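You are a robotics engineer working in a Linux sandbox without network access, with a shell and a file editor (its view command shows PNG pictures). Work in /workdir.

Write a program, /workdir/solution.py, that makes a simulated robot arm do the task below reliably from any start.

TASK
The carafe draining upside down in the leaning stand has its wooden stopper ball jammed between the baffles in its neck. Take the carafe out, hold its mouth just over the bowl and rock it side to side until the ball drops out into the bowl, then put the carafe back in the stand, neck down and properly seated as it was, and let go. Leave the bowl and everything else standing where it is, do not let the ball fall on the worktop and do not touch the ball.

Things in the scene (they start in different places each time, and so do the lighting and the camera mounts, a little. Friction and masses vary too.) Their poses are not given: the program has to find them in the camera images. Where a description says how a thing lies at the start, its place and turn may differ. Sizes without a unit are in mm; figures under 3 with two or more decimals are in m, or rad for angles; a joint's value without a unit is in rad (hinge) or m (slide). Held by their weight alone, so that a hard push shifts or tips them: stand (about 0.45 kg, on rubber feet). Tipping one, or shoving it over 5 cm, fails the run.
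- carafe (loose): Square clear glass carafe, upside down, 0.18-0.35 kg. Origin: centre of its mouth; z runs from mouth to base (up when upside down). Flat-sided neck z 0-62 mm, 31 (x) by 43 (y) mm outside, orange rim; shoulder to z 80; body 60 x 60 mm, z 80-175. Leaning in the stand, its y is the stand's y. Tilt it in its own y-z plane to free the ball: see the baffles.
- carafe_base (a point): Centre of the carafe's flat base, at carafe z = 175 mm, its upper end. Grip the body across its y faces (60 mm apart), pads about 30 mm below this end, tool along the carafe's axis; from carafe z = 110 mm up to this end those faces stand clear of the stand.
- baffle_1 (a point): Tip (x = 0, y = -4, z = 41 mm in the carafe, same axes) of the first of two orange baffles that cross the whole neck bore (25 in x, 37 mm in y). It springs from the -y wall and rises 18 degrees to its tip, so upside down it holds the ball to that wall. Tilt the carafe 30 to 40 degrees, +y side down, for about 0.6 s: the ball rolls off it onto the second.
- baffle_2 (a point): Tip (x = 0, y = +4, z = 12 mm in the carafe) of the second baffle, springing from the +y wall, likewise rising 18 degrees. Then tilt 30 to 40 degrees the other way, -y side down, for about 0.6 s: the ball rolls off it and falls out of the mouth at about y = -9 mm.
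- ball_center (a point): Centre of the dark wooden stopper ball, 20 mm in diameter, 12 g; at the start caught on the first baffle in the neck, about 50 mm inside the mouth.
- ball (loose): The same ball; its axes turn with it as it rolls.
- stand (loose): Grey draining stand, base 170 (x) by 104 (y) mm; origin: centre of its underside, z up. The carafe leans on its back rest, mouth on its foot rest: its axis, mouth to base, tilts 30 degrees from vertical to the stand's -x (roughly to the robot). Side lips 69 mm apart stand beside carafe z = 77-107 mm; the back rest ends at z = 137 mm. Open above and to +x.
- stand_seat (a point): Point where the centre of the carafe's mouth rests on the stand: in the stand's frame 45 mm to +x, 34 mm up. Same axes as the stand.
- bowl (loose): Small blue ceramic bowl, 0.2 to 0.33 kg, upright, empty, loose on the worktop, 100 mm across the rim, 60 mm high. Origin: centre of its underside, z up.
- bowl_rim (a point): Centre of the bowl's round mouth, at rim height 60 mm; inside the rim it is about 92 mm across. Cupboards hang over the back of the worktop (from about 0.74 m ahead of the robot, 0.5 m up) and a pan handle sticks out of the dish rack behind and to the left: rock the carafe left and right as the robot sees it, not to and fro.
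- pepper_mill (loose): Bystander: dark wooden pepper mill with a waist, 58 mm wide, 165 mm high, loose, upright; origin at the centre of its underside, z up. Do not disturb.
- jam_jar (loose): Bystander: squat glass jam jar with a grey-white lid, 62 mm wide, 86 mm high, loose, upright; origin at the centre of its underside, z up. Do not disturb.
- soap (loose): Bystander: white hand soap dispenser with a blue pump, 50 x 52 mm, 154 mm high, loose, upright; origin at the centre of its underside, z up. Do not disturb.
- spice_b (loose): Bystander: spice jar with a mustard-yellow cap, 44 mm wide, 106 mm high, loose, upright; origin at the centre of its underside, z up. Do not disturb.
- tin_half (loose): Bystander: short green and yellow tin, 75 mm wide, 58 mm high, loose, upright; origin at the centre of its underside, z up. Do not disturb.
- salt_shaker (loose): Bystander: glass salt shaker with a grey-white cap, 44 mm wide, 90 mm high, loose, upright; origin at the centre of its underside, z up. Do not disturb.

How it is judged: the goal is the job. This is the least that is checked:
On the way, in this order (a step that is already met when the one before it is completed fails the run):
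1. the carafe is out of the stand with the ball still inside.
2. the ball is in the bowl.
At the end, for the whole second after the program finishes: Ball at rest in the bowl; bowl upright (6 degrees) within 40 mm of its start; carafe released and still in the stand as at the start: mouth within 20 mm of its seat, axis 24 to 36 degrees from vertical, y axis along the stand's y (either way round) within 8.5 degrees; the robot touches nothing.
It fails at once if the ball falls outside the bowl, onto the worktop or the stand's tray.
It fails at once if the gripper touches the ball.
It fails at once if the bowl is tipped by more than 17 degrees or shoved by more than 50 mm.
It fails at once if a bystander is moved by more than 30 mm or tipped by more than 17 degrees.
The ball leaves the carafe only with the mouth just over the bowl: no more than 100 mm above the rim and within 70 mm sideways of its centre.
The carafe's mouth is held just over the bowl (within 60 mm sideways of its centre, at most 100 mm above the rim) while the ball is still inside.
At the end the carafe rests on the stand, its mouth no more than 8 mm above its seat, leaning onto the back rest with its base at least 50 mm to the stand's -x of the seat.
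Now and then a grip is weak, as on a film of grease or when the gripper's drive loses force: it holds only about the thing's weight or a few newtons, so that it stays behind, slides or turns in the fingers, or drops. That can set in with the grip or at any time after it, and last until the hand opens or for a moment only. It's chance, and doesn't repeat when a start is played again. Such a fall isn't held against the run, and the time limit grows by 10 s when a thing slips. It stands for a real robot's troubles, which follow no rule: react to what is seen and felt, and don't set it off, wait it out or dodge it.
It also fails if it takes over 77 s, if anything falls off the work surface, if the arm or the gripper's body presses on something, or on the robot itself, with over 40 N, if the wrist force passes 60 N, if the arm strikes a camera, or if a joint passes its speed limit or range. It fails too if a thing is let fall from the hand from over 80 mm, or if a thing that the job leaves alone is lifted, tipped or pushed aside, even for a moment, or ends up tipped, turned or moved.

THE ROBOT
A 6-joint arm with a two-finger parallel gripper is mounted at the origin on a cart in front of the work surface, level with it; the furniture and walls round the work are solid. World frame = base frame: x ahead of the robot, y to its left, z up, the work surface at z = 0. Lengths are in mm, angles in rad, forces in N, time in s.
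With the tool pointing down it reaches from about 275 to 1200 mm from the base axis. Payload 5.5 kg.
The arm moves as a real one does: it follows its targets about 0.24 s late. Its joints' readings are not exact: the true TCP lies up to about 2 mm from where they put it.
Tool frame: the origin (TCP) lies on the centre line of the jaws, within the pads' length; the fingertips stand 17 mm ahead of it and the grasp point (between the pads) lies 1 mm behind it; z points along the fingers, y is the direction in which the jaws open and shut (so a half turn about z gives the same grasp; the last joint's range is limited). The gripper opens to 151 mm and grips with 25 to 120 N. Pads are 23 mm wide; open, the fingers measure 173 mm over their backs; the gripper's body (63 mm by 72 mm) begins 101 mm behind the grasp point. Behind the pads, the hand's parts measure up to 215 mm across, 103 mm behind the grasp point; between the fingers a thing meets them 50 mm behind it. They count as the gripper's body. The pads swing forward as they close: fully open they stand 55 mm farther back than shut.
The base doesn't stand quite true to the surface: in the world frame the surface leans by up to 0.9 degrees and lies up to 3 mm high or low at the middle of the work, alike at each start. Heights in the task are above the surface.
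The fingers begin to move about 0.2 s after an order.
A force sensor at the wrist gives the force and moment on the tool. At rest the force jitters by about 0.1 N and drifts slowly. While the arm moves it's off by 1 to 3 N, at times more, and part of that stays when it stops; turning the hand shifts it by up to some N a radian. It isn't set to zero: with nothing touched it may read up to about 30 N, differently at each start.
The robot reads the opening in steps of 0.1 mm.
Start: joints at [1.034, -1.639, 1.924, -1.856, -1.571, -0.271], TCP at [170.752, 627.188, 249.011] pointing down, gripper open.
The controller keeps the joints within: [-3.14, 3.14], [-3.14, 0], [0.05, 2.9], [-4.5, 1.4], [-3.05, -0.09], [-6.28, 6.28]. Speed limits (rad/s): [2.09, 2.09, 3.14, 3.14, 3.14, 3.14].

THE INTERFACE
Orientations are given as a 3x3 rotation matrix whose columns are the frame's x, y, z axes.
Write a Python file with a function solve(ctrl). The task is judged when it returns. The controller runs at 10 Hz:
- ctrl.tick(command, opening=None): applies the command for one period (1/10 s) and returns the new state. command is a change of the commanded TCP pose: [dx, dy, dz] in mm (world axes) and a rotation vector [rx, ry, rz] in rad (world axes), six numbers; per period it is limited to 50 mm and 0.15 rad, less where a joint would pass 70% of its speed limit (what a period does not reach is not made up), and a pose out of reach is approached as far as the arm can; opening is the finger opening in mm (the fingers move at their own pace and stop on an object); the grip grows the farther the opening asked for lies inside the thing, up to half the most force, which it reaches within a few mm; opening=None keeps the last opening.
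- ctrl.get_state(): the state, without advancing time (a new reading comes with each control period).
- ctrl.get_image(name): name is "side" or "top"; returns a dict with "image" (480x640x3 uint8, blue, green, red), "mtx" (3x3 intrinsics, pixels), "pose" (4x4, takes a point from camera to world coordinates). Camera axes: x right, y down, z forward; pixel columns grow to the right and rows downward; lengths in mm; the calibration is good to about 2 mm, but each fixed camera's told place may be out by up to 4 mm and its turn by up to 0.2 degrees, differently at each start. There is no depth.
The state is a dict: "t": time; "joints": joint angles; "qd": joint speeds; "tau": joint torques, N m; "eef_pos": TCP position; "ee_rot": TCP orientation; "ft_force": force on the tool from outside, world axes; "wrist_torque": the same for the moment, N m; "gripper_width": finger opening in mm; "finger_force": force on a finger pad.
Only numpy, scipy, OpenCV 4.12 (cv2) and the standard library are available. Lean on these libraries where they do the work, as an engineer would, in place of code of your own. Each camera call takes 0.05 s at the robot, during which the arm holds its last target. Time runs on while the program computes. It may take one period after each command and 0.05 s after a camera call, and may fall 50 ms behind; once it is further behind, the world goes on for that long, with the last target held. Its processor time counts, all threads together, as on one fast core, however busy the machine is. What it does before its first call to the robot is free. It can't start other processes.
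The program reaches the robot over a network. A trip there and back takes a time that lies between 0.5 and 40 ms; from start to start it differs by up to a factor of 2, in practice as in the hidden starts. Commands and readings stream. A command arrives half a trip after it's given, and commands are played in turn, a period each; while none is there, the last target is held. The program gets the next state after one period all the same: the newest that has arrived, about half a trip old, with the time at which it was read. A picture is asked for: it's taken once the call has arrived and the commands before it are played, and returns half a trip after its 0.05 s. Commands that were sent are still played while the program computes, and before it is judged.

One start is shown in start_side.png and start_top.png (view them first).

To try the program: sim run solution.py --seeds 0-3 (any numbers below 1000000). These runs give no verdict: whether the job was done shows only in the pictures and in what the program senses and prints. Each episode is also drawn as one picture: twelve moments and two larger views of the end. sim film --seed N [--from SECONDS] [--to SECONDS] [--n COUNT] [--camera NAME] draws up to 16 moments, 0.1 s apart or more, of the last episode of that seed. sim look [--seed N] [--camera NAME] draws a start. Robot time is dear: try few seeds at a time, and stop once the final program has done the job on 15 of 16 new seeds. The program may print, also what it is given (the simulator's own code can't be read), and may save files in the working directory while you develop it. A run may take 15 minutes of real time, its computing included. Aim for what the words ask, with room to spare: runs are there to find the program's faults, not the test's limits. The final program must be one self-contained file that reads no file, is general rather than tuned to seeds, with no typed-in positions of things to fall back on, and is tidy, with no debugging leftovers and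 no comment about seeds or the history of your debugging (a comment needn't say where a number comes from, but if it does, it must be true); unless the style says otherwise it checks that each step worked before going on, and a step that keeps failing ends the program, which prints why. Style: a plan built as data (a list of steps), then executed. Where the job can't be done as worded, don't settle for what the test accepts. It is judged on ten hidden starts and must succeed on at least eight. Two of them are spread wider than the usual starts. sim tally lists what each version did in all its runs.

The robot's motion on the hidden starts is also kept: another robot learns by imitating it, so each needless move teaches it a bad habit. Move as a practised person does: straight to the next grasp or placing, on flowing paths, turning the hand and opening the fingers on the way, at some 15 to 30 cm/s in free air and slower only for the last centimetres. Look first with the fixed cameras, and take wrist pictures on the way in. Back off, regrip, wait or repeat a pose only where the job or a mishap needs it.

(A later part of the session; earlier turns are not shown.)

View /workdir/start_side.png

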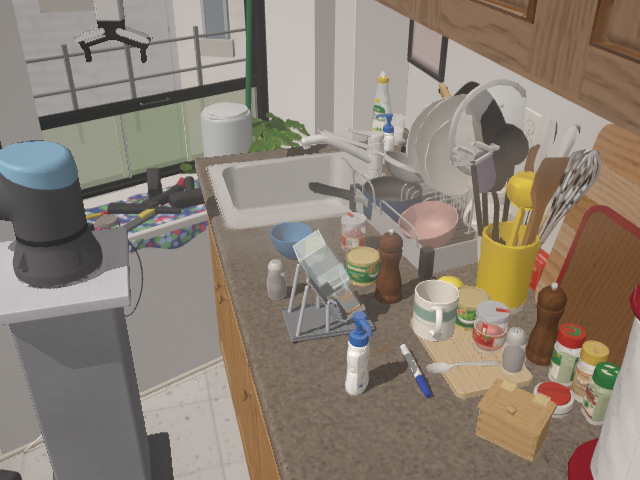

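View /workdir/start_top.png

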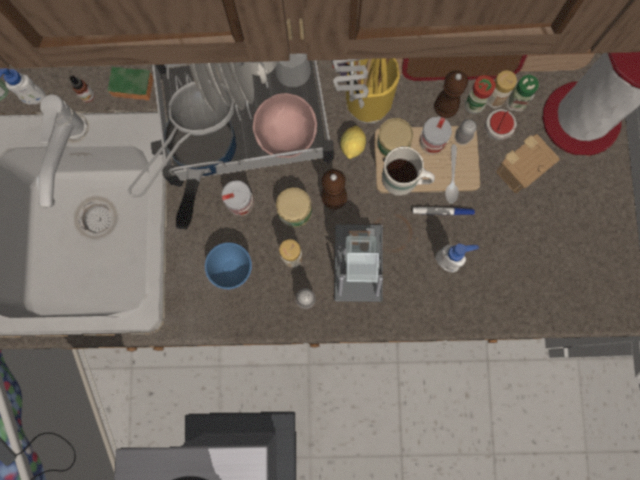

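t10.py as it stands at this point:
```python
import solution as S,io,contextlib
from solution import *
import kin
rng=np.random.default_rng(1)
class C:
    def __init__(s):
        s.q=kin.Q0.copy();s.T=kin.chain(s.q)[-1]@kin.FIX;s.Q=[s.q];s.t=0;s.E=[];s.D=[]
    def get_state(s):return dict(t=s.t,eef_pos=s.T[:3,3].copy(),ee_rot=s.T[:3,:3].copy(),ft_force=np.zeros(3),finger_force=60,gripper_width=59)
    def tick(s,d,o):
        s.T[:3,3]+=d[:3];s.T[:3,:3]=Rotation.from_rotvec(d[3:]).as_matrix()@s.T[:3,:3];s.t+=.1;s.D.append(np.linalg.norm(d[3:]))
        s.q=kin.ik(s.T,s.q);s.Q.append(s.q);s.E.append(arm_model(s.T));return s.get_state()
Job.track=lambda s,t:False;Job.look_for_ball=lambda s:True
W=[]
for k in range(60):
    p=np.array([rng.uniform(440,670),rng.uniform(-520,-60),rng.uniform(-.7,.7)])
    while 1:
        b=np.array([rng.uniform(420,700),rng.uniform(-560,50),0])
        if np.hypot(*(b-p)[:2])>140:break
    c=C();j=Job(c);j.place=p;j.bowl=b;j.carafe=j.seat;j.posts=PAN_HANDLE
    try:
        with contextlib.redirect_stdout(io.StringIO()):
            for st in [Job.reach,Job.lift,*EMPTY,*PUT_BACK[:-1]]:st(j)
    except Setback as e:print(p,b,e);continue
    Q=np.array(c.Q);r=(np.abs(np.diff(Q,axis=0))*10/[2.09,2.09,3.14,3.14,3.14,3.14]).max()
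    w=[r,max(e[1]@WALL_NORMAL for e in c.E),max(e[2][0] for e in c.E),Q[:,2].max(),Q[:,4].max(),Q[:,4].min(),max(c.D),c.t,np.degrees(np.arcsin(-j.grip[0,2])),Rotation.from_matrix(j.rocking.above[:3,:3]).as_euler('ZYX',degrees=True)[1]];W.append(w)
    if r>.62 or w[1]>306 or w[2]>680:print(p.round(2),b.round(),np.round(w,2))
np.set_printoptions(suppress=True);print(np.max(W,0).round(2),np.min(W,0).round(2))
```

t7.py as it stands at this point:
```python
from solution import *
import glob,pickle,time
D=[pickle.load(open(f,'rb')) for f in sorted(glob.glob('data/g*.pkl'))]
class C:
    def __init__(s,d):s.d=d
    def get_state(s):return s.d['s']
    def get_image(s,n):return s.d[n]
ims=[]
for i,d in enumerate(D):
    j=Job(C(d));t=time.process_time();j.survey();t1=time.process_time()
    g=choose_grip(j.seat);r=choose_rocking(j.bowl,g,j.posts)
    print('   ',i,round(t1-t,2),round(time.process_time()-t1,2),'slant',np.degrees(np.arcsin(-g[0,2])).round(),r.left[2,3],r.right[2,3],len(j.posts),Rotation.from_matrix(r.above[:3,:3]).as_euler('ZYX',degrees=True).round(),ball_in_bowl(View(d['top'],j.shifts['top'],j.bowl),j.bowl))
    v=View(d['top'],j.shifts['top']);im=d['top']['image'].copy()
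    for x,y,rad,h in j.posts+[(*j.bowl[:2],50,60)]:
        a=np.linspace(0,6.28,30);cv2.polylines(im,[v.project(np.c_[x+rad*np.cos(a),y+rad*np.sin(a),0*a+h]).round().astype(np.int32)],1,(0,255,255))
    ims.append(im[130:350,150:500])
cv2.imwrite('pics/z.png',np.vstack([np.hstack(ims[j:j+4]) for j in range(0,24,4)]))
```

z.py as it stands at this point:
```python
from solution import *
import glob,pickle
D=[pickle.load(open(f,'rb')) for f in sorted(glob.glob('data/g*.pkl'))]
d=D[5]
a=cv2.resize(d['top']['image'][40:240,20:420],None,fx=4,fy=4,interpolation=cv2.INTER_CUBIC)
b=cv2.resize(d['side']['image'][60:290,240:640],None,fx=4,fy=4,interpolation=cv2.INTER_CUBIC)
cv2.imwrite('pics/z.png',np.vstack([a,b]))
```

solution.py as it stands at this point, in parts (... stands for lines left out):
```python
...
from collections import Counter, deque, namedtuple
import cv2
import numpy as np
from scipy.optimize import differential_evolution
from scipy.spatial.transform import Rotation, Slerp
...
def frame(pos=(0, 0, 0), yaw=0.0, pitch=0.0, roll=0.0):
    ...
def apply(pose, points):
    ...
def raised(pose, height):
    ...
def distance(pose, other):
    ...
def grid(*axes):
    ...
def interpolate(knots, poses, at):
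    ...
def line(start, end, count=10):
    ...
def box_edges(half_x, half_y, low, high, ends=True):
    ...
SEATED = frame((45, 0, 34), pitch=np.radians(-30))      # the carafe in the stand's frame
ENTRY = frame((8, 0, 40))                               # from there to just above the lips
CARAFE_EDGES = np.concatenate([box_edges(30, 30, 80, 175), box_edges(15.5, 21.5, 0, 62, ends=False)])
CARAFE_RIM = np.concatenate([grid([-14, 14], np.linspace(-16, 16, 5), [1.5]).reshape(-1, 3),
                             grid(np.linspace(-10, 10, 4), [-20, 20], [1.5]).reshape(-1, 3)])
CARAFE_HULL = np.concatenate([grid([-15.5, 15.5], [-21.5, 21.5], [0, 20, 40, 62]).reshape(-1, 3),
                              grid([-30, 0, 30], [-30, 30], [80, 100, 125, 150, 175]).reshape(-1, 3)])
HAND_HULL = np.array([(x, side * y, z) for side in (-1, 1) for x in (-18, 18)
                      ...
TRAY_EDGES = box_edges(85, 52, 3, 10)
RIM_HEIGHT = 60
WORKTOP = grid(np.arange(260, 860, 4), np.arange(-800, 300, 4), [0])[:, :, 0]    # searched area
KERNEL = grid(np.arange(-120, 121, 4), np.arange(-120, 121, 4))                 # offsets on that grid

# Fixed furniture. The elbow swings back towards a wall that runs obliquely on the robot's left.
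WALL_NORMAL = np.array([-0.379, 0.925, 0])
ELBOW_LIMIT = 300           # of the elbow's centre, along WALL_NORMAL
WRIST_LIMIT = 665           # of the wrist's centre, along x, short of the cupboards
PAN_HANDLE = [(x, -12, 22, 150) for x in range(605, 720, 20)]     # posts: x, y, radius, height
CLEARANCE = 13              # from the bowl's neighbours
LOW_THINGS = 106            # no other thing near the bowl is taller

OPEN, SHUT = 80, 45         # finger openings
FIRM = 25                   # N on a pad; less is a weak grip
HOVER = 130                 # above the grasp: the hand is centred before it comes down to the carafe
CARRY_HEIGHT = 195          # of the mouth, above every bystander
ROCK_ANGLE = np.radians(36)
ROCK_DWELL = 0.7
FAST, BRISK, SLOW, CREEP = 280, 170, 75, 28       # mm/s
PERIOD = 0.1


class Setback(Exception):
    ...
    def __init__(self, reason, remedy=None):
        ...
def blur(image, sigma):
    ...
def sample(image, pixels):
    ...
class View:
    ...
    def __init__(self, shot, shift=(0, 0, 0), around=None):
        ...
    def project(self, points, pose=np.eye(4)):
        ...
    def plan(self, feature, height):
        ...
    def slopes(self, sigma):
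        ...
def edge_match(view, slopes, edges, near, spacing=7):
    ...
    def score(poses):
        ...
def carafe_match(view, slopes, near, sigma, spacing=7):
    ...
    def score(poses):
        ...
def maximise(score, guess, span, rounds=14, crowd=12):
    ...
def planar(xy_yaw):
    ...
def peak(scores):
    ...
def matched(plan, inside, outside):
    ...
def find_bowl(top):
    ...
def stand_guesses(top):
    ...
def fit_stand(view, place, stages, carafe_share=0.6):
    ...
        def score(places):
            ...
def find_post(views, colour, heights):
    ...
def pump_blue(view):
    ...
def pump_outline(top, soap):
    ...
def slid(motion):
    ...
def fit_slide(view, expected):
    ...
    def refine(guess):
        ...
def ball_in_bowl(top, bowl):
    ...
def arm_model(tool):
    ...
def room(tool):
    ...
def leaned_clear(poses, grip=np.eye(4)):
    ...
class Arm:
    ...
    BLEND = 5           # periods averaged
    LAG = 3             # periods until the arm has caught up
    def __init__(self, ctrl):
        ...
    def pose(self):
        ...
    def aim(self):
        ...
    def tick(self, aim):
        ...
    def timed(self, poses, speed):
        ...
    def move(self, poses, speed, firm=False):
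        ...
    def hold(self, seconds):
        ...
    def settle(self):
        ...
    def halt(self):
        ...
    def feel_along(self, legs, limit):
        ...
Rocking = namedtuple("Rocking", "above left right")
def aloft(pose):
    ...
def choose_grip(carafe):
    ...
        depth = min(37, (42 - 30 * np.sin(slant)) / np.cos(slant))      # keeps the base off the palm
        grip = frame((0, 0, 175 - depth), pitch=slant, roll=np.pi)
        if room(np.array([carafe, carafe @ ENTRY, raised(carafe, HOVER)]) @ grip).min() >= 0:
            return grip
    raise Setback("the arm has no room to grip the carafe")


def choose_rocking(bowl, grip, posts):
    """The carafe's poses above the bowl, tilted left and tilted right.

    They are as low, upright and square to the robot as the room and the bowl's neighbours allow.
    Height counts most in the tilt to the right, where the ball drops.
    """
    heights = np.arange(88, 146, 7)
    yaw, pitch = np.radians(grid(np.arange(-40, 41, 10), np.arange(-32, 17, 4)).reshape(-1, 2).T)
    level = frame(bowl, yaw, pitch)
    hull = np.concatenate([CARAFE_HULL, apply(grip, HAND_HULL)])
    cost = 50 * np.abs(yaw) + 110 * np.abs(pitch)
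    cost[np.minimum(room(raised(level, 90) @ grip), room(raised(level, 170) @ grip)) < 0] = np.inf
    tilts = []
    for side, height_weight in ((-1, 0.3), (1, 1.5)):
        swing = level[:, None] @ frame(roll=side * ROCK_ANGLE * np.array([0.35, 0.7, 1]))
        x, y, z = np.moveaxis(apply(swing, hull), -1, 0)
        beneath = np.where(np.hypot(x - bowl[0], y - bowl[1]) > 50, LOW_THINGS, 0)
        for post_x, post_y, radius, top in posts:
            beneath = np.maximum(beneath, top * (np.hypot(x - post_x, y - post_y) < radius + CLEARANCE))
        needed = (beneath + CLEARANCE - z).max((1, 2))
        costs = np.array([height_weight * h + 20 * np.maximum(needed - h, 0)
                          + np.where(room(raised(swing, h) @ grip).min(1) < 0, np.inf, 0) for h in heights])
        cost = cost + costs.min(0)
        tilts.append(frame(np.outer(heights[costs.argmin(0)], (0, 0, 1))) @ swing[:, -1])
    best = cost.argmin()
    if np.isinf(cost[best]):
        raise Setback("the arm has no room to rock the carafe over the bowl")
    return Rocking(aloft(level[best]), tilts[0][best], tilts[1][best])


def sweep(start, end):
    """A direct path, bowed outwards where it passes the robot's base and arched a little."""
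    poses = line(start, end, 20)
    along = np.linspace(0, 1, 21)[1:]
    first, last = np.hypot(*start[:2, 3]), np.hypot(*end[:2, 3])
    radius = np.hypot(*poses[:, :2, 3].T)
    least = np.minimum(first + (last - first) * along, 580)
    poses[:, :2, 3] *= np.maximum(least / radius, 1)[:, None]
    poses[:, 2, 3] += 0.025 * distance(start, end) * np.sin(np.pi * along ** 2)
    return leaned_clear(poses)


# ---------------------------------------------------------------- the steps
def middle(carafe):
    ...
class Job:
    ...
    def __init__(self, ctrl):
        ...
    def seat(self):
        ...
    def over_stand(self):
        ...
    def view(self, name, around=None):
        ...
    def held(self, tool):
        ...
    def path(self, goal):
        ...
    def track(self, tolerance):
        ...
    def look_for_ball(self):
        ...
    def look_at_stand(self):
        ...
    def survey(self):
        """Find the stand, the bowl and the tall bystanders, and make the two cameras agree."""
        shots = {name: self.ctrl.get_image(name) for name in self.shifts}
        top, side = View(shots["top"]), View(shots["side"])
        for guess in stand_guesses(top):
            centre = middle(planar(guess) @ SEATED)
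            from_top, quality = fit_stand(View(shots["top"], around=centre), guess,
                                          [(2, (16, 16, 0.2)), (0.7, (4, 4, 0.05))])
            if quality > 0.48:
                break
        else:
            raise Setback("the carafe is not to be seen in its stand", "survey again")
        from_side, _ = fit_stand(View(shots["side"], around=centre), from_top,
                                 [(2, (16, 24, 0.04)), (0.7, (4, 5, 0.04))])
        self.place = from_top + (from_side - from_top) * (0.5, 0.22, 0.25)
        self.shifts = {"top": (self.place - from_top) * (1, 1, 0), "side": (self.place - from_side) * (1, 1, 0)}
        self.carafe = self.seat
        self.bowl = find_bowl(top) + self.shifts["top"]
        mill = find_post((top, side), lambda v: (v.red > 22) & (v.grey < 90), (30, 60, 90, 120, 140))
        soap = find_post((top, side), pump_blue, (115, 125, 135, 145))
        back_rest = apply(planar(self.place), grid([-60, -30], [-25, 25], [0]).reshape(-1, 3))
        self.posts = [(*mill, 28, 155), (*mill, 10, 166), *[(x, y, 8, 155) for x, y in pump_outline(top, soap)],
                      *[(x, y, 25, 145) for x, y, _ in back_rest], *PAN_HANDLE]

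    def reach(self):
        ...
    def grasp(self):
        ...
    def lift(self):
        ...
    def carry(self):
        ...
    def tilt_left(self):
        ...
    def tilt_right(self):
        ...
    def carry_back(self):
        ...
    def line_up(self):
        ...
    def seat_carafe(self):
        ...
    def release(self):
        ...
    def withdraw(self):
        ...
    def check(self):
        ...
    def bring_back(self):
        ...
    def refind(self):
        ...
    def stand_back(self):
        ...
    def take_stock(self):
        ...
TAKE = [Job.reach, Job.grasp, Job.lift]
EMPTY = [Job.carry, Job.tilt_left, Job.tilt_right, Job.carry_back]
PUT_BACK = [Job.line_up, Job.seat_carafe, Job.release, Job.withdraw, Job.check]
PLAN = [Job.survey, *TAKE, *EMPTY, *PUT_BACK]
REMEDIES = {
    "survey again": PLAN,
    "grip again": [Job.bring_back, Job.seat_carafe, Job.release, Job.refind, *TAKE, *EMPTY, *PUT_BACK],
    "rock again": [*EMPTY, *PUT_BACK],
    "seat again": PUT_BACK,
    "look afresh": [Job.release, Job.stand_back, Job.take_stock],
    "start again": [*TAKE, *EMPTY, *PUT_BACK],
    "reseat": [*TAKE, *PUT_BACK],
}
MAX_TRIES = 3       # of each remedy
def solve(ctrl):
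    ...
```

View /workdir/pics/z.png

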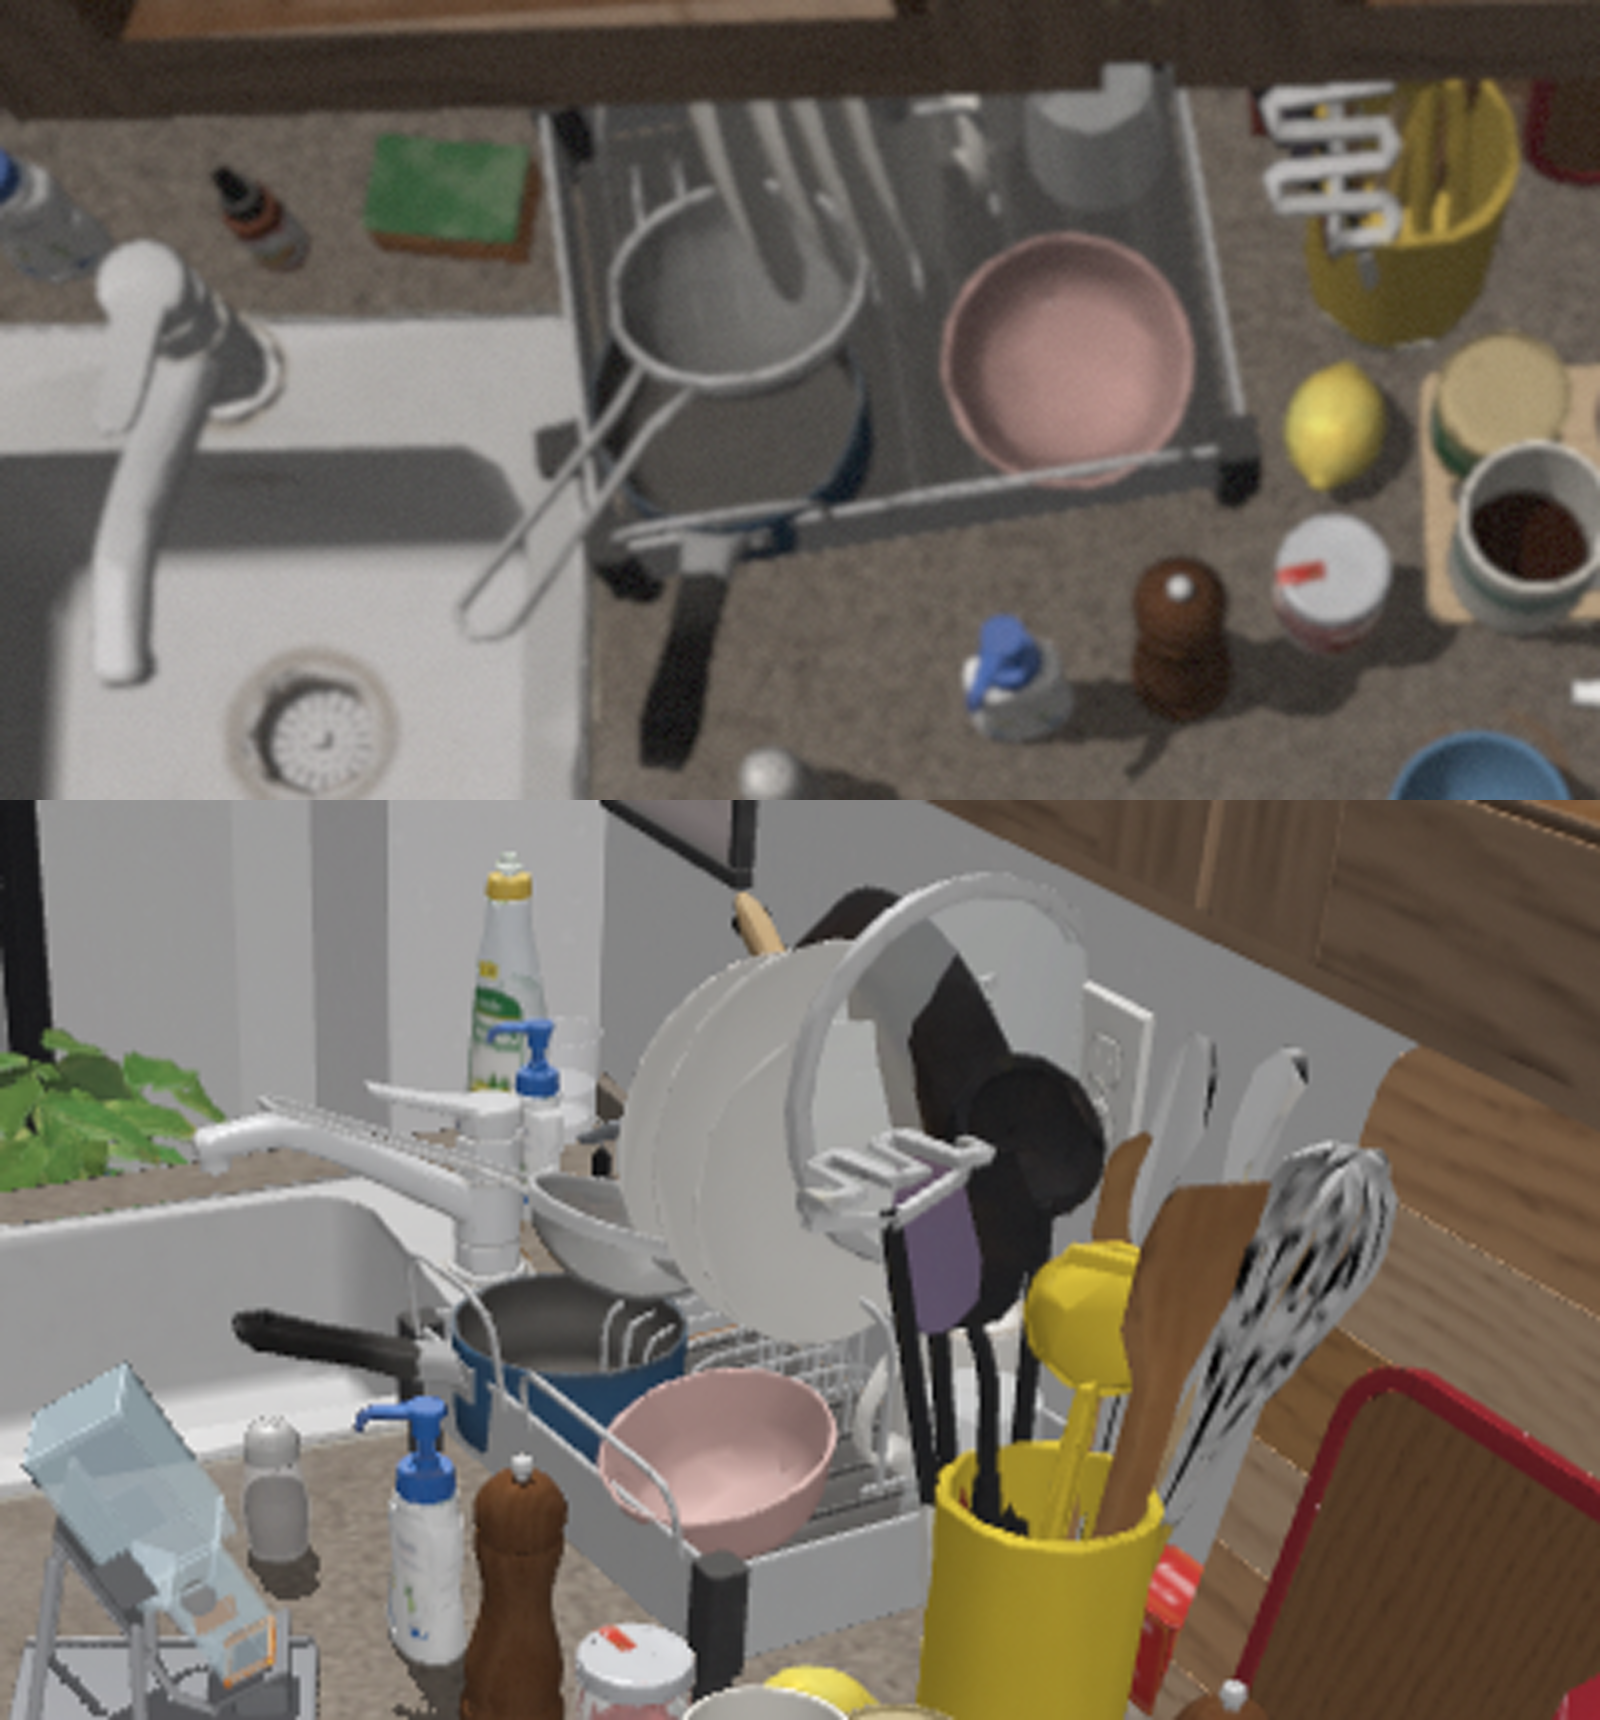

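```bash
cd /workdir; cat > z.py <<'E'
from solution import *
import glob,pickle
d=[pickle.load(open(f,'rb')) for f in sorted(glob.glob('data/g*.pkl'))][5]
T,S=View(d['top']),View(d['side'])
def tri(n,t,s):
    t=(np.array(t)+.5)/4-.5+(20,40);s=(np.array(s)-(0,800)+.5)/4-.5+(240,60)
    p=cv2.convertPointsFromHomogeneous(cv2.triangulatePoints(T.matrix,S.matrix,t,s).T)[0]
    print(n,p.round(),(T.project(p)-t).round(1),(S.project(p)-s).round(1))
tri('sieve tip',(480,632),(262,1102));tri('sieve root',(665,375),(535,1185))
tri('tap tip',(120,682),(198,1140));tri('tap lever',(112,428),(368,1085))
tri('rack corner R',(1238,455),(718,1562));tri('rack hoop L',(620,538),(420,1260));tri('rack hoop R',(1130,460),(660,1490))
tri('masher',(1335,245),(805,1205));tri('masher2',(1395,235),(895,1215));tri('pink',(1080,485),(605,1465))
tri('mill knob',(1180,587),(521,1466))
E
python3 z.py
```

```text
sieve tip [[631.  58. 255.]] [[-0.2  1.5]] [[ 1.2 -0.3]]
sieve root [[776. -18. 210.]] [[-0.1  0.3]] [[ 0.3 -0.1]]
tap tip [[643. 272. 151.]] [[-0.1  0.6]] [[ 0.4 -0.1]]
tap lever [[770. 273. 175.]] [[-0.2  1.2]] [[ 0.9 -0.3]]
rack corner R [[ 766. -303.  106.]] [[ 0.3 -1.2]] [[-1.2  0.4]]
rack hoop L [[713.  16. 156.]] [[ 0.1 -0.7]] [[-0.6  0.2]]
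rack hoop R [[ 759. -245.  121.]] [[ 0.2 -0.7]] [[-0.7  0.2]]
masher [[ 781. -346.  326.]] [[-0.2  0.9]] [[ 0.9 -0.3]]
masher2 [[ 798. -378.  326.]] [[ 1.8 -5.9]] [[-5.6  2.2]]
pink [[ 741. -218.  127.]] [[-0.1  0.6]] [[ 0.6 -0.2]]
mill knob [[ 671. -270.  166.]] [[-0.2  1. ]] [[ 1.  -0.3]]
```

```bash
cd /workdir; python3 - <<'E'
s=open('solution.py').read()
def rep(a,b):
    global s
    assert s.count(a)==1,a
    s=s.replace(a,b)
rep("PAN_HANDLE = [(x, -12, 22, 150) for x in range(605, 720, 20)]     # posts: x, y, radius, height\n",
'''DISH_RACK = np.concatenate([                                        # as posts: x, y, radius, height
    np.linspace((605, -5, 20, 148), (700, -18, 20, 125), 6),        # pan handle
    np.linspace((640, 55, 25, 265), (775, -18, 25, 220), 8),        # sieve handle
    np.linspace((725, 20, 20, 160), (775, -305, 20, 130), 14)])     # front rail
''')
rep("*PAN_HANDLE]","*DISH_RACK]")
rep("along, 580)","along, 540)")
open('solution.py','w').write(s)
t=open('t10.py').read()
t=t.replace("j.posts=PAN_HANDLE","j.posts=DISH_RACK").replace("s.D=[]","s.D=[];s.TT=[]").replace("s.t+=.1;","s.t+=.1;s.TT.append((s.T.copy(),s.held));").replace("class C:","class C:\n    held=0")
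t=t.replace("if np.hypot(*(b-p)[:2])>140:break","if np.hypot(*(b-p)[:2])>140 and np.hypot(*(DISH_RACK[:6,:2]-b[:2]).T).min()>58 and (k%2 or (b[1]>-130 and b[0]>500)):break")
t=t.replace("*PUT_BACK[:-1]]:st(j)","*PUT_BACK[:-1]]:c.held=st not in(Job.reach,Job.release,Job.withdraw);st(j)")
t=t.replace("    w=[r,","""    def gap(T,h):
        P=apply(T,HAND_HULL*(1,1.15-.15*h,1))
        if h:P=np.r_[P,apply(T@np.linalg.inv(j.grip),CARAFE_HULL)]
        return min(np.maximum(np.hypot(*(P[:,:2]-(x,y)).T)-r,P[:,2]-z).min() for x,y,r,z in DISH_RACK)
    g=[min(gap(T,h) for T,h in c.TT if h==hh) for hh in(0,1)]
    if min(g)<10:print('gap',np.round(g),p.round(2),b.round(),j.rocking.left[2,3],j.rocking.right[2,3],Rotation.from_matrix(j.rocking.above[:3,:3]).as_euler('ZYX',degrees=True).round())
    w=[r,""").replace("degrees=True)[1]];","degrees=True)[1],*g,j.rocking.right[2,3]];")
open('t10.py','w').write(t)
E
OMP_NUM_THREADS=1 python3 t10.py;OMP_NUM_THREADS=1 python3 t7.py
```

```text
gap [ 46. -23.] [ 523.42 -170.04   -0.66] [ 690. -100.    0.] 144.0 95.0 [  0. -24.   0.]
gap [ 88. -10.] [ 4.5508e+02 -7.6350e+01  2.0000e-01] [ 651. -105.    0.] 144.0 95.0 [  0. -32.   0.]
gap [67. -8.] [ 478.64 -175.25   -0.58] [ 673. -124.    0.] 144.0 95.0 [  0. -28.   0.]
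gap [ 48. -12.] [ 4.8261e+02 -1.3970e+02  4.2000e-01] [ 692. -126.    0.] 144.0 95.0 [  0. -32.   0.]
gap [10. -1.] [ 6.6375e+02 -9.9900e+01 -4.9000e-01] [512.   8.   0.] 88.0 88.0 [0. 0. 0.]
gap [ 56. -23.] [ 5.2905e+02 -1.1476e+02 -2.3000e-01] [668.  50.   0.] 144.0 144.0 [  0. -24.   0.]
gap [33.  9.] [ 6.5922e+02 -1.4070e+02 -7.0000e-02] [ 565. -448.    0.] 88.0 88.0 [0. 0. 0.]
gap [-4. -1.] [ 6.0352e+02 -6.0100e+01 -3.8000e-01] [505.  42.   0.] 88.0 88.0 [0. 0. 0.]
gap [41. 10.] [ 6.0065e+02 -3.3779e+02 -3.0000e-02] [624. -69.   0.] 144.0 88.0 [ 20. -16.  -0.]
[ 4.70366340e+02 -1.06852424e+02 -3.81345129e-02] [ 684.80665199 -128.57857369    0.        ] the arm has no room to rock the carafe over the bowl
[  0.48 305.2  662.93   2.58  -0.94  -1.87   0.09  18.8   38.     0.
  87.58 158.4  144.  ] [  0.28 287.07 469.95   2.2   -1.57  -2.29   0.09  15.1   -0.   -32.
  -3.74 -22.96  88.  ]
    0 0.54 0.08 slant -0.0 88.0 88.0 50 [0. 4. 0.] False
    1 0.47 0.07 slant 26.0 95.0 95.0 59 [  0. -20.   0.] False
    2 0.42 0.06 slant 12.0 88.0 88.0 55 [0. 0. 0.] False
    3 0.48 0.07 slant -0.0 88.0 88.0 53 [-20.  -4.   0.] False
    4 0.44 0.07 slant 28.0 88.0 88.0 55 [  0. -16.   0.] False
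    5 0.35 0.05 slant 26.0 88.0 88.0 53 [  0. -12.   0.] False
    6 0.35 0.05 slant 18.0 88.0 137.0 54 [  0. -16.   0.] False
    7 0.34 0.05 slant 8.0 95.0 88.0 54 [0. 0. 0.] False
    8 0.38 0.06 slant 14.0 88.0 88.0 63 [0. 0. 0.] False
    9 0.37 0.05 slant -0.0 144.0 88.0 56 [  0. -12.   0.] False
    10 0.42 0.06 slant 12.0 88.0 88.0 55 [ 0. -8.  0.] False
    11 0.43 0.07 slant 16.0 88.0 88.0 58 [ 0. -4.  0.] False
    12 0.4 0.06 slant -0.0 88.0 88.0 56 [0. 0. 0.] False
    13 0.37 0.05 slant -0.0 88.0 88.0 55 [0. 0. 0.] False
    14 0.35 0.06 slant -0.0 88.0 88.0 54 [0. 4. 0.] False
    15 0.34 0.05 slant 20.0 88.0 88.0 53 [0. 0. 0.] False
    16 0.35 0.08 slant -0.0 88.0 88.0 55 [0. 4. 0.] False
    17 0.38 0.06 slant 22.0 88.0 88.0 50 [0. 0. 0.] False
    18 0.38 0.05 slant -0.0 116.0 88.0 53 [0. 0. 0.] False
    19 0.37 0.05 slant -0.0 88.0 88.0 52 [0. 4. 0.] False
    20 0.36 0.06 slant -0.0 123.0 109.0 58 [0. 0. 0.] False
    21 0.37 0.05 slant -0.0 88.0 88.0 52 [0. 0. 0.] False
    22 0.39 0.06 slant -0.0 88.0 88.0 54 [0. 0. 0.] False
    23 0.37 0.06 slant 10.0 88.0 88.0 57 [0. 0. 0.] False
```

```bash
cd /workdir; python3 - <<'E'
s=open('solution.py').read()
i=s.index("def choose_rocking");j=s.index("def sweep")
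s=s[:i]+'''def choose_rocking(bowl, grip, posts):
    """The carafe's poses above the bowl, tilted left and tilted right.

    They are as low, upright and square to the robot as the room and the bowl's neighbours allow.
    The ball drops in the tilt to the right, so that one is centred and its height counts most.
    """
    yaw, pitch = np.radians(grid(np.arange(-40, 41, 10), np.arange(-40, 17, 4)).reshape(-1, 2).T)
    level = frame(bowl, yaw, pitch)
    usable = np.minimum(room(raised(level, 90) @ grip), room(raised(level, 170) @ grip)) >= 0
    if not usable.any():
        raise Setback("the arm has no room to hold the carafe over the bowl")
    level, turn_cost = level[usable], (50 * np.abs(yaw) + 110 * np.abs(pitch))[usable]
    hull = np.concatenate([CARAFE_HULL, apply(grip, HAND_HULL)])

    def best_tilts(roll, offsets, height_weight):
        costs, poses = [], []
        for offset in offsets:
            swing = frame(offset) @ level[:, None] @ frame(roll=roll * np.array([0.35, 0.7, 1]))
            x, y, z = np.moveaxis(apply(swing, hull), -1, 0)
            beneath = np.where(np.hypot(x - bowl[0], y - bowl[1]) > 50, LOW_THINGS, 0)
            for post_x, post_y, radius, top in posts:
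                near = (x - post_x) ** 2 + (y - post_y) ** 2 < (radius + CLEARANCE) ** 2
                beneath = np.maximum(beneath, top * near)
            needed = (beneath + CLEARANCE - z).max((1, 2))
            for height in ROCK_HEIGHTS:
                cramped = np.maximum(-room(raised(swing, height) @ grip).min(1), 0)
                costs.append(height_weight * height + 0.5 * np.linalg.norm(offset)
                             + 20 * np.maximum(needed - height, 0) + 200 * cramped)
                poses.append(raised(swing[:, -1], height))
        return np.min(costs, 0), np.array(poses)[np.argmin(costs, 0), np.arange(len(level))]

    left_cost, left = best_tilts(-ROCK_ANGLE, [(0, 0, 0), (-25, -25, 0)], 0.3)
    right_cost, right = best_tilts(ROCK_ANGLE, [(0, 0, 0)], 1.5)
    best = (turn_cost + left_cost + right_cost).argmin()
    return Rocking(aloft(level[best]), left[best], right[best])


'''+s[j:]
s=s.replace("ROCK_ANGLE = ","ROCK_HEIGHTS = range(88, 146, 7)        # of the mouth\nROCK_ANGLE = ",1)
open('solution.py','w').write(s)
t=open('t7.py').read().replace("r.left[2,3]","(r.left[:3,3]-j.bowl).round()");open('t7.py','w').write(t)
E
OMP_NUM_THREADS=1 python3 t10.py;OMP_NUM_THREADS=1 python3 t7.py
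```

```text
gap [10. -1.] [ 6.6375e+02 -9.9900e+01 -4.9000e-01] [512.   8.   0.] 88.0 88.0 [0. 0. 0.]
gap [ 56. -25.] [ 5.2905e+02 -1.1476e+02 -2.3000e-01] [668.  50.   0.] 144.0 144.0 [ 20. -40.   0.]
gap [33.  9.] [ 6.5922e+02 -1.4070e+02 -7.0000e-02] [ 565. -448.    0.] 88.0 88.0 [0. 0. 0.]
gap [-4. -1.] [ 6.0352e+02 -6.0100e+01 -3.8000e-01] [505.  42.   0.] 88.0 88.0 [0. 0. 0.]
[  0.48 304.84 662.93   2.49  -0.96  -1.99   0.09  18.8   38.     0.
  87.58 158.4  144.  ] [  0.28 287.07 469.95   2.19  -1.57  -2.29   0.09  15.1   -0.   -40.
  -3.74 -24.75  88.  ]
    0 0.46 0.03 slant -0.0 [ 0.  0. 88.] 88.0 50 [0. 4. 0.] False
    1 0.46 0.04 slant 26.0 [ 0.  0. 95.] 95.0 59 [  0. -20.   0.] False
    2 0.47 0.03 slant 12.0 [ 0.  0. 88.] 88.0 55 [0. 0. 0.] False
    3 0.43 0.03 slant -0.0 [ 0.  0. 88.] 88.0 53 [-20.  -4.   0.] False
    4 0.44 0.04 slant 28.0 [ 0.  0. 88.] 88.0 55 [  0. -16.   0.] False
    5 0.45 0.04 slant 26.0 [ 0.  0. 88.] 88.0 53 [  0. -12.   0.] False
    6 0.48 0.06 slant 18.0 [ 0.  0. 88.] 137.0 54 [  0. -16.   0.] False
    7 0.45 0.03 slant 8.0 [ 0.  0. 95.] 88.0 54 [0. 0. 0.] False
    8 0.47 0.1 slant 14.0 [ 0.  0. 88.] 88.0 63 [0. 0. 0.] False
    9 0.42 0.03 slant -0.0 [-25. -25. 116.] 88.0 56 [0. 0. 0.] False
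    10 0.42 0.04 slant 12.0 [ 0.  0. 88.] 88.0 55 [ 0. -8.  0.] False
    11 0.39 0.04 slant 16.0 [ 0.  0. 88.] 88.0 58 [ 0. -4.  0.] False
    12 0.55 0.04 slant -0.0 [ 0.  0. 88.] 88.0 56 [0. 0. 0.] False
    13 0.51 0.03 slant -0.0 [ 0.  0. 88.] 88.0 55 [0. 0. 0.] False
    14 0.4 0.02 slant -0.0 [ 0.  0. 88.] 88.0 54 [0. 4. 0.] False
    15 0.38 0.04 slant 20.0 [ 0.  0. 88.] 88.0 53 [0. 0. 0.] False
    16 0.37 0.03 slant -0.0 [ 0.  0. 88.] 88.0 55 [0. 4. 0.] False
    17 0.37 0.05 slant 22.0 [ 0.  0. 88.] 88.0 50 [0. 0. 0.] False
    18 0.39 0.02 slant -0.0 [  0.   0. 116.] 88.0 53 [0. 0. 0.] False
    19 0.35 0.02 slant -0.0 [ 0.  0. 88.] 88.0 52 [0. 4. 0.] False
    20 0.38 0.04 slant -0.0 [  0.   0. 123.] 109.0 58 [0. 0. 0.] False
    21 0.38 0.05 slant -0.0 [ 0.  0. 88.] 88.0 52 [0. 0. 0.] False
    22 0.38 0.03 slant -0.0 [ 0.  0. 88.] 88.0 54 [0. 0. 0.] False
    23 0.39 0.05 slant 10.0 [ 0.  0. 88.] 88.0 57 [0. 0. 0.] False
```

```bash
cd /workdir; sim run solution.py --seeds 9 | grep -v -E "drawn|printed"; sim run solution.py --seeds 200-215 | tee final.txt | grep -v -E "drawn|printed"; sim tally | tail -2
```

```text
seed 9: ran (19.59 s, 0.18 s of it while the program computed)
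  peaks (forces smoothed over 0.04 s; joint_speed as a share of its limit): {'wrist_N': 9.95, 'joint_speed': 0.36}
    Done: the ball is in the bowl and the carafe is back in its stand.
1 run
seed 200: ran (18.76 s, 0.37 s of it while the program computed)
  peaks (forces smoothed over 0.04 s; joint_speed as a share of its limit): {'wrist_N': 8.54, 'joint_speed': 0.31}
    Done: the ball is in the bowl and the carafe is back in its stand.
seed 201: ran (18.47 s, 0.37 s of it while the program computed)
  peaks (forces smoothed over 0.04 s; joint_speed as a share of its limit): {'wrist_N': 11.01, 'joint_speed': 0.28}
    Done: the ball is in the bowl and the carafe is back in its stand.
seed 202: ran (20.0 s, 0.39 s of it while the program computed)
  peaks (forces smoothed over 0.04 s; joint_speed as a share of its limit): {'wrist_N': 8.02, 'joint_speed': 0.27}
    Done: the ball is in the bowl and the carafe is back in its stand.
seed 203: ran (19.75 s, 0.38 s of it while the program computed)
  peaks (forces smoothed over 0.04 s; joint_speed as a share of its limit): {'wrist_N': 19.64, 'joint_speed': 0.33}
    Done: the ball is in the bowl and the carafe is back in its stand.
seed 204: ran (23.91 s, 0.13 s of it while the program computed)
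  peaks (forces smoothed over 0.04 s; joint_speed as a share of its limit): {'wrist_N': 9.64, 'joint_speed': 0.3}
    At 'lift' the grip is weak: grip again.
    At 'lift' the grip is weak: grip again.
    Done: the ball is in the bowl and the carafe is back in its stand.
seed 205: ran (19.42 s, 0.22 s of it while the program computed)
  peaks (forces smoothed over 0.04 s; joint_speed as a share of its limit): {'wrist_N': 10.12, 'joint_speed': 0.32}
    Done: the ball is in the bowl and the carafe is back in its stand.
seed 206: ran (19.55 s, 0.35 s of it while the program computed)
  peaks (forces smoothed over 0.04 s; joint_speed as a share of its limit): {'wrist_N': 10.64, 'joint_speed': 0.29}
    Done: the ball is in the bowl and the carafe is back in its stand.
seed 207: ran (19.47 s, 0.27 s of it while the program computed)
  peaks (forces smoothed over 0.04 s; joint_speed as a share of its limit): {'wrist_N': 8.2, 'joint_speed': 0.31}
    Done: the ball is in the bowl and the carafe is back in its stand.
seed 208: ran (18.87 s, 0.17 s of it while the program computed)
  peaks (forces smoothed over 0.04 s; joint_speed as a share of its limit): {'wrist_N': 11.12, 'joint_speed': 0.37}
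    Done: the ball is in the bowl and the carafe is back in its stand.
seed 209: ran (22.44 s, 0.28 s of it while the program computed)
  peaks (forces smoothed over 0.04 s; joint_speed as a share of its limit): {'wrist_N': 7.31, 'joint_speed': 0.41}
    At 'check' the ball is not to be seen in the bowl: look afresh.
    Done: the ball is in the bowl and the carafe is back in its stand.
seed 210: ran (22.14 s, 0.64 s of it while the program computed)
  peaks (forces smoothed over 0.04 s; joint_speed as a share of its limit): {'wrist_N': 7.46, 'joint_speed': 0.38}
    At 'lift' the grip is weak: grip again.
    Done: the ball is in the bowl and the carafe is back in its stand.
seed 211: ran (18.75 s, 0.14 s of it while the program computed)
  peaks (forces smoothed over 0.04 s; joint_speed as a share of its limit): {'wrist_N': 8.52, 'joint_speed': 0.29}
    Done: the ball is in the bowl and the carafe is back in its stand.
seed 212: ran (22.52 s, 0.26 s of it while the program computed)
  peaks (forces smoothed over 0.04 s; joint_speed as a share of its limit): {'wrist_N': 7.8, 'joint_speed': 0.45}
    At 'lift' the grip is weak: grip again.
    Done: the ball is in the bowl and the carafe is back in its stand.
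seed 213: ran (19.83 s, 0.21 s of it while the program computed)
  peaks (forces smoothed over 0.04 s; joint_speed as a share of its limit): {'wrist_N': 9.52, 'joint_speed': 0.4}
    Done: the ball is in the bowl and the carafe is back in its stand.
seed 214: ran (18.92 s, 0.32 s of it while the program computed)
  peaks (forces smoothed over 0.04 s; joint_speed as a share of its limit): {'wrist_N': 9.72, 'joint_speed': 0.32}
    Done: the ball is in the bowl and the carafe is back in its stand.
seed 215: ran (19.87 s, 0.25 s of it while the program computed)
  peaks (forces smoothed over 0.04 s; joint_speed as a share of its limit): {'wrist_N': 11.8, 'joint_speed': 0.41}
    Done: the ball is in the bowl and the carafe is back in its stand.
16 run
version 18, dev.py: 4 runs, on seeds 3,9,20,103; peak wrist force 61 N, highest fall 67 mm, largest shift of a thing to be left alone 0 mm
version 19, solution.py as it stands: 17 runs, on seeds 9,200-215; peak wrist force 20 N, highest fall 61 mm, largest shift of a thing to be left alone 0 mm
```

```bash
cd /workdir; python3 - <<'E'
import cv2,numpy as np,re
fs=re.findall(r'seed (\d+) drawn, picture: (\S+)',open('final.txt').read())
T=[]
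for s,f in fs:
    im=cv2.imread(f)[675:];t=np.hstack([im[130:350,150:430],im[130:350,790:1020]]);cv2.putText(t,s,(5,20),0,.7,(0,255,255),2);T.append(t)
cv2.imwrite('pics/z.png',np.vstack([np.hstack(T[i:i+3]+[np.zeros_like(T[0])]*(3-len(T[i:i+3]))) for i in range(0,16,3)]))
E
grep -n -i -E "dbg|seed|open\(|print" solution.py; awk 'length>120' solution.py; wc -l solution.py; sed -n 66,102p solution.py
```

View /workdir/pics/z.png

```text
198:                                  vectorized=True, updating="deferred", seed=0)
773:                print(f"Gave up at '{step.__name__}': {setback}.")
775:            print(f"At '{step.__name__}' {setback}: {setback.remedy}.")
777:    print("Done: the ball is in the bowl and the carafe is back in its stand.")
777 solution.py
    return np.array(edges, float)


# ---------------------------------------------------------------- the things, the room, the job

SEATED = frame((45, 0, 34), pitch=np.radians(-30))      # the carafe in the stand's frame
ENTRY = frame((8, 0, 40))                               # from there to just above the lips
CARAFE_EDGES = np.concatenate([box_edges(30, 30, 80, 175), box_edges(15.5, 21.5, 0, 62, ends=False)])
CARAFE_RIM = np.concatenate([grid([-14, 14], np.linspace(-16, 16, 5), [1.5]).reshape(-1, 3),
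                             grid(np.linspace(-10, 10, 4), [-20, 20], [1.5]).reshape(-1, 3)])
CARAFE_HULL = np.concatenate([grid([-15.5, 15.5], [-21.5, 21.5], [0, 20, 40, 62]).reshape(-1, 3),
                              grid([-30, 0, 30], [-30, 30], [80, 100, 125, 150, 175]).reshape(-1, 3)])
HAND_HULL = np.array([(x, side * y, z) for side in (-1, 1) for x in (-18, 18)
                      for y, z in ((42, 17), (48, -10), (68, -30), (68, -55), (55, -100))], float)
TRAY_EDGES = box_edges(85, 52, 3, 10)
RIM_HEIGHT = 60
WORKTOP = grid(np.arange(260, 860, 4), np.arange(-800, 300, 4), [0])[:, :, 0]    # searched area
KERNEL = grid(np.arange(-120, 121, 4), np.arange(-120, 121, 4))                 # offsets on that grid

# Fixed furniture. The elbow swings back towards a wall that runs obliquely on the robot's left.
WALL_NORMAL = np.array([-0.379, 0.925, 0])
ELBOW_LIMIT = 300           # of the elbow's centre, along WALL_NORMAL
WRIST_LIMIT = 665           # of the wrist's centre, along x, short of the cupboards
DISH_RACK = np.concatenate([                                        # as posts: x, y, radius, height
    np.linspace((605, -5, 20, 148), (700, -18, 20, 125), 6),        # pan handle
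    np.linspace((640, 55, 25, 265), (775, -18, 25, 220), 8),        # sieve handle
    np.linspace((725, 20, 20, 160), (775, -305, 20, 130), 14)])     # front rail
CLEARANCE = 13              # from the bowl's neighbours
LOW_THINGS = 106            # no other thing near the bowl is taller

OPEN, SHUT = 80, 45         # finger openings
FIRM = 25                   # N on a pad; less is a weak grip
HOVER = 130                 # above the grasp: the hand is centred before it comes down to the carafe
CARRY_HEIGHT = 195          # of the mouth, above every bystander
ROCK_HEIGHTS = range(88, 146, 7)        # of the mouth
ROCK_ANGLE = np.radians(36)
ROCK_DWELL = 0.7
```

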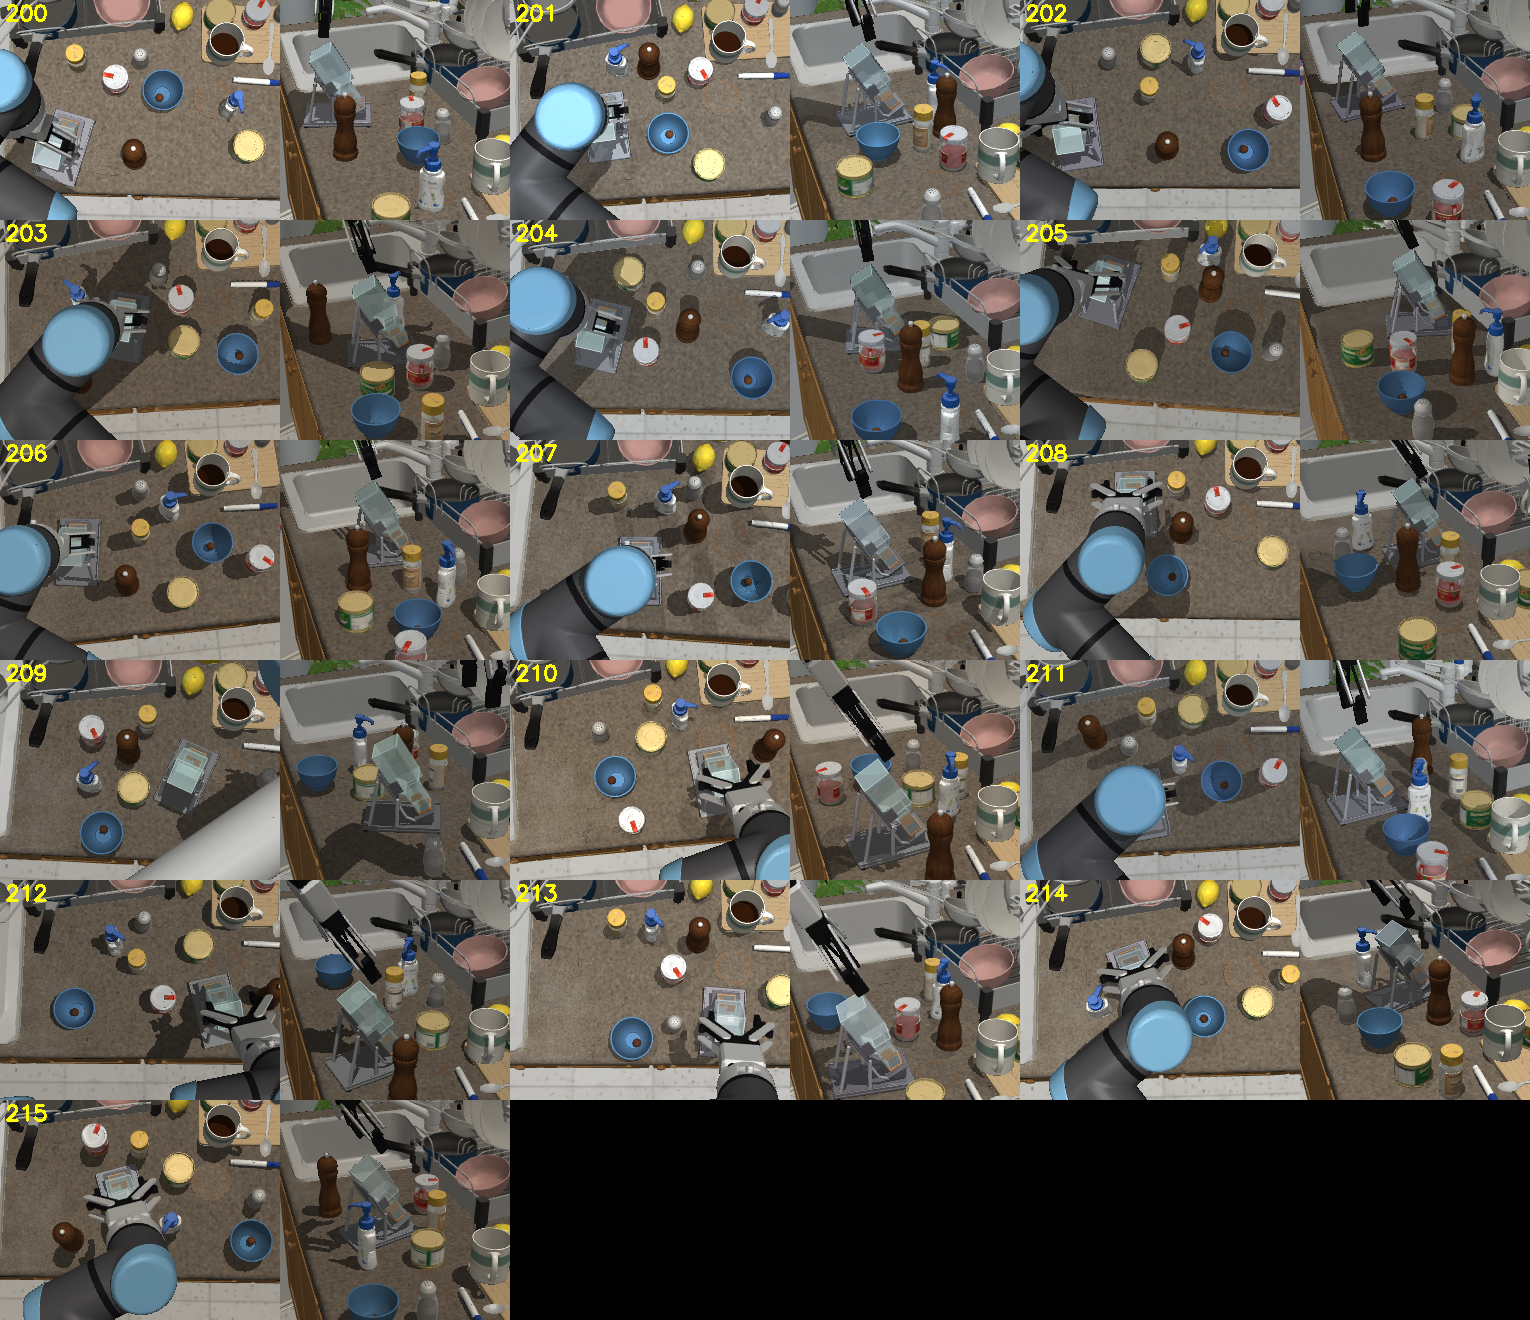

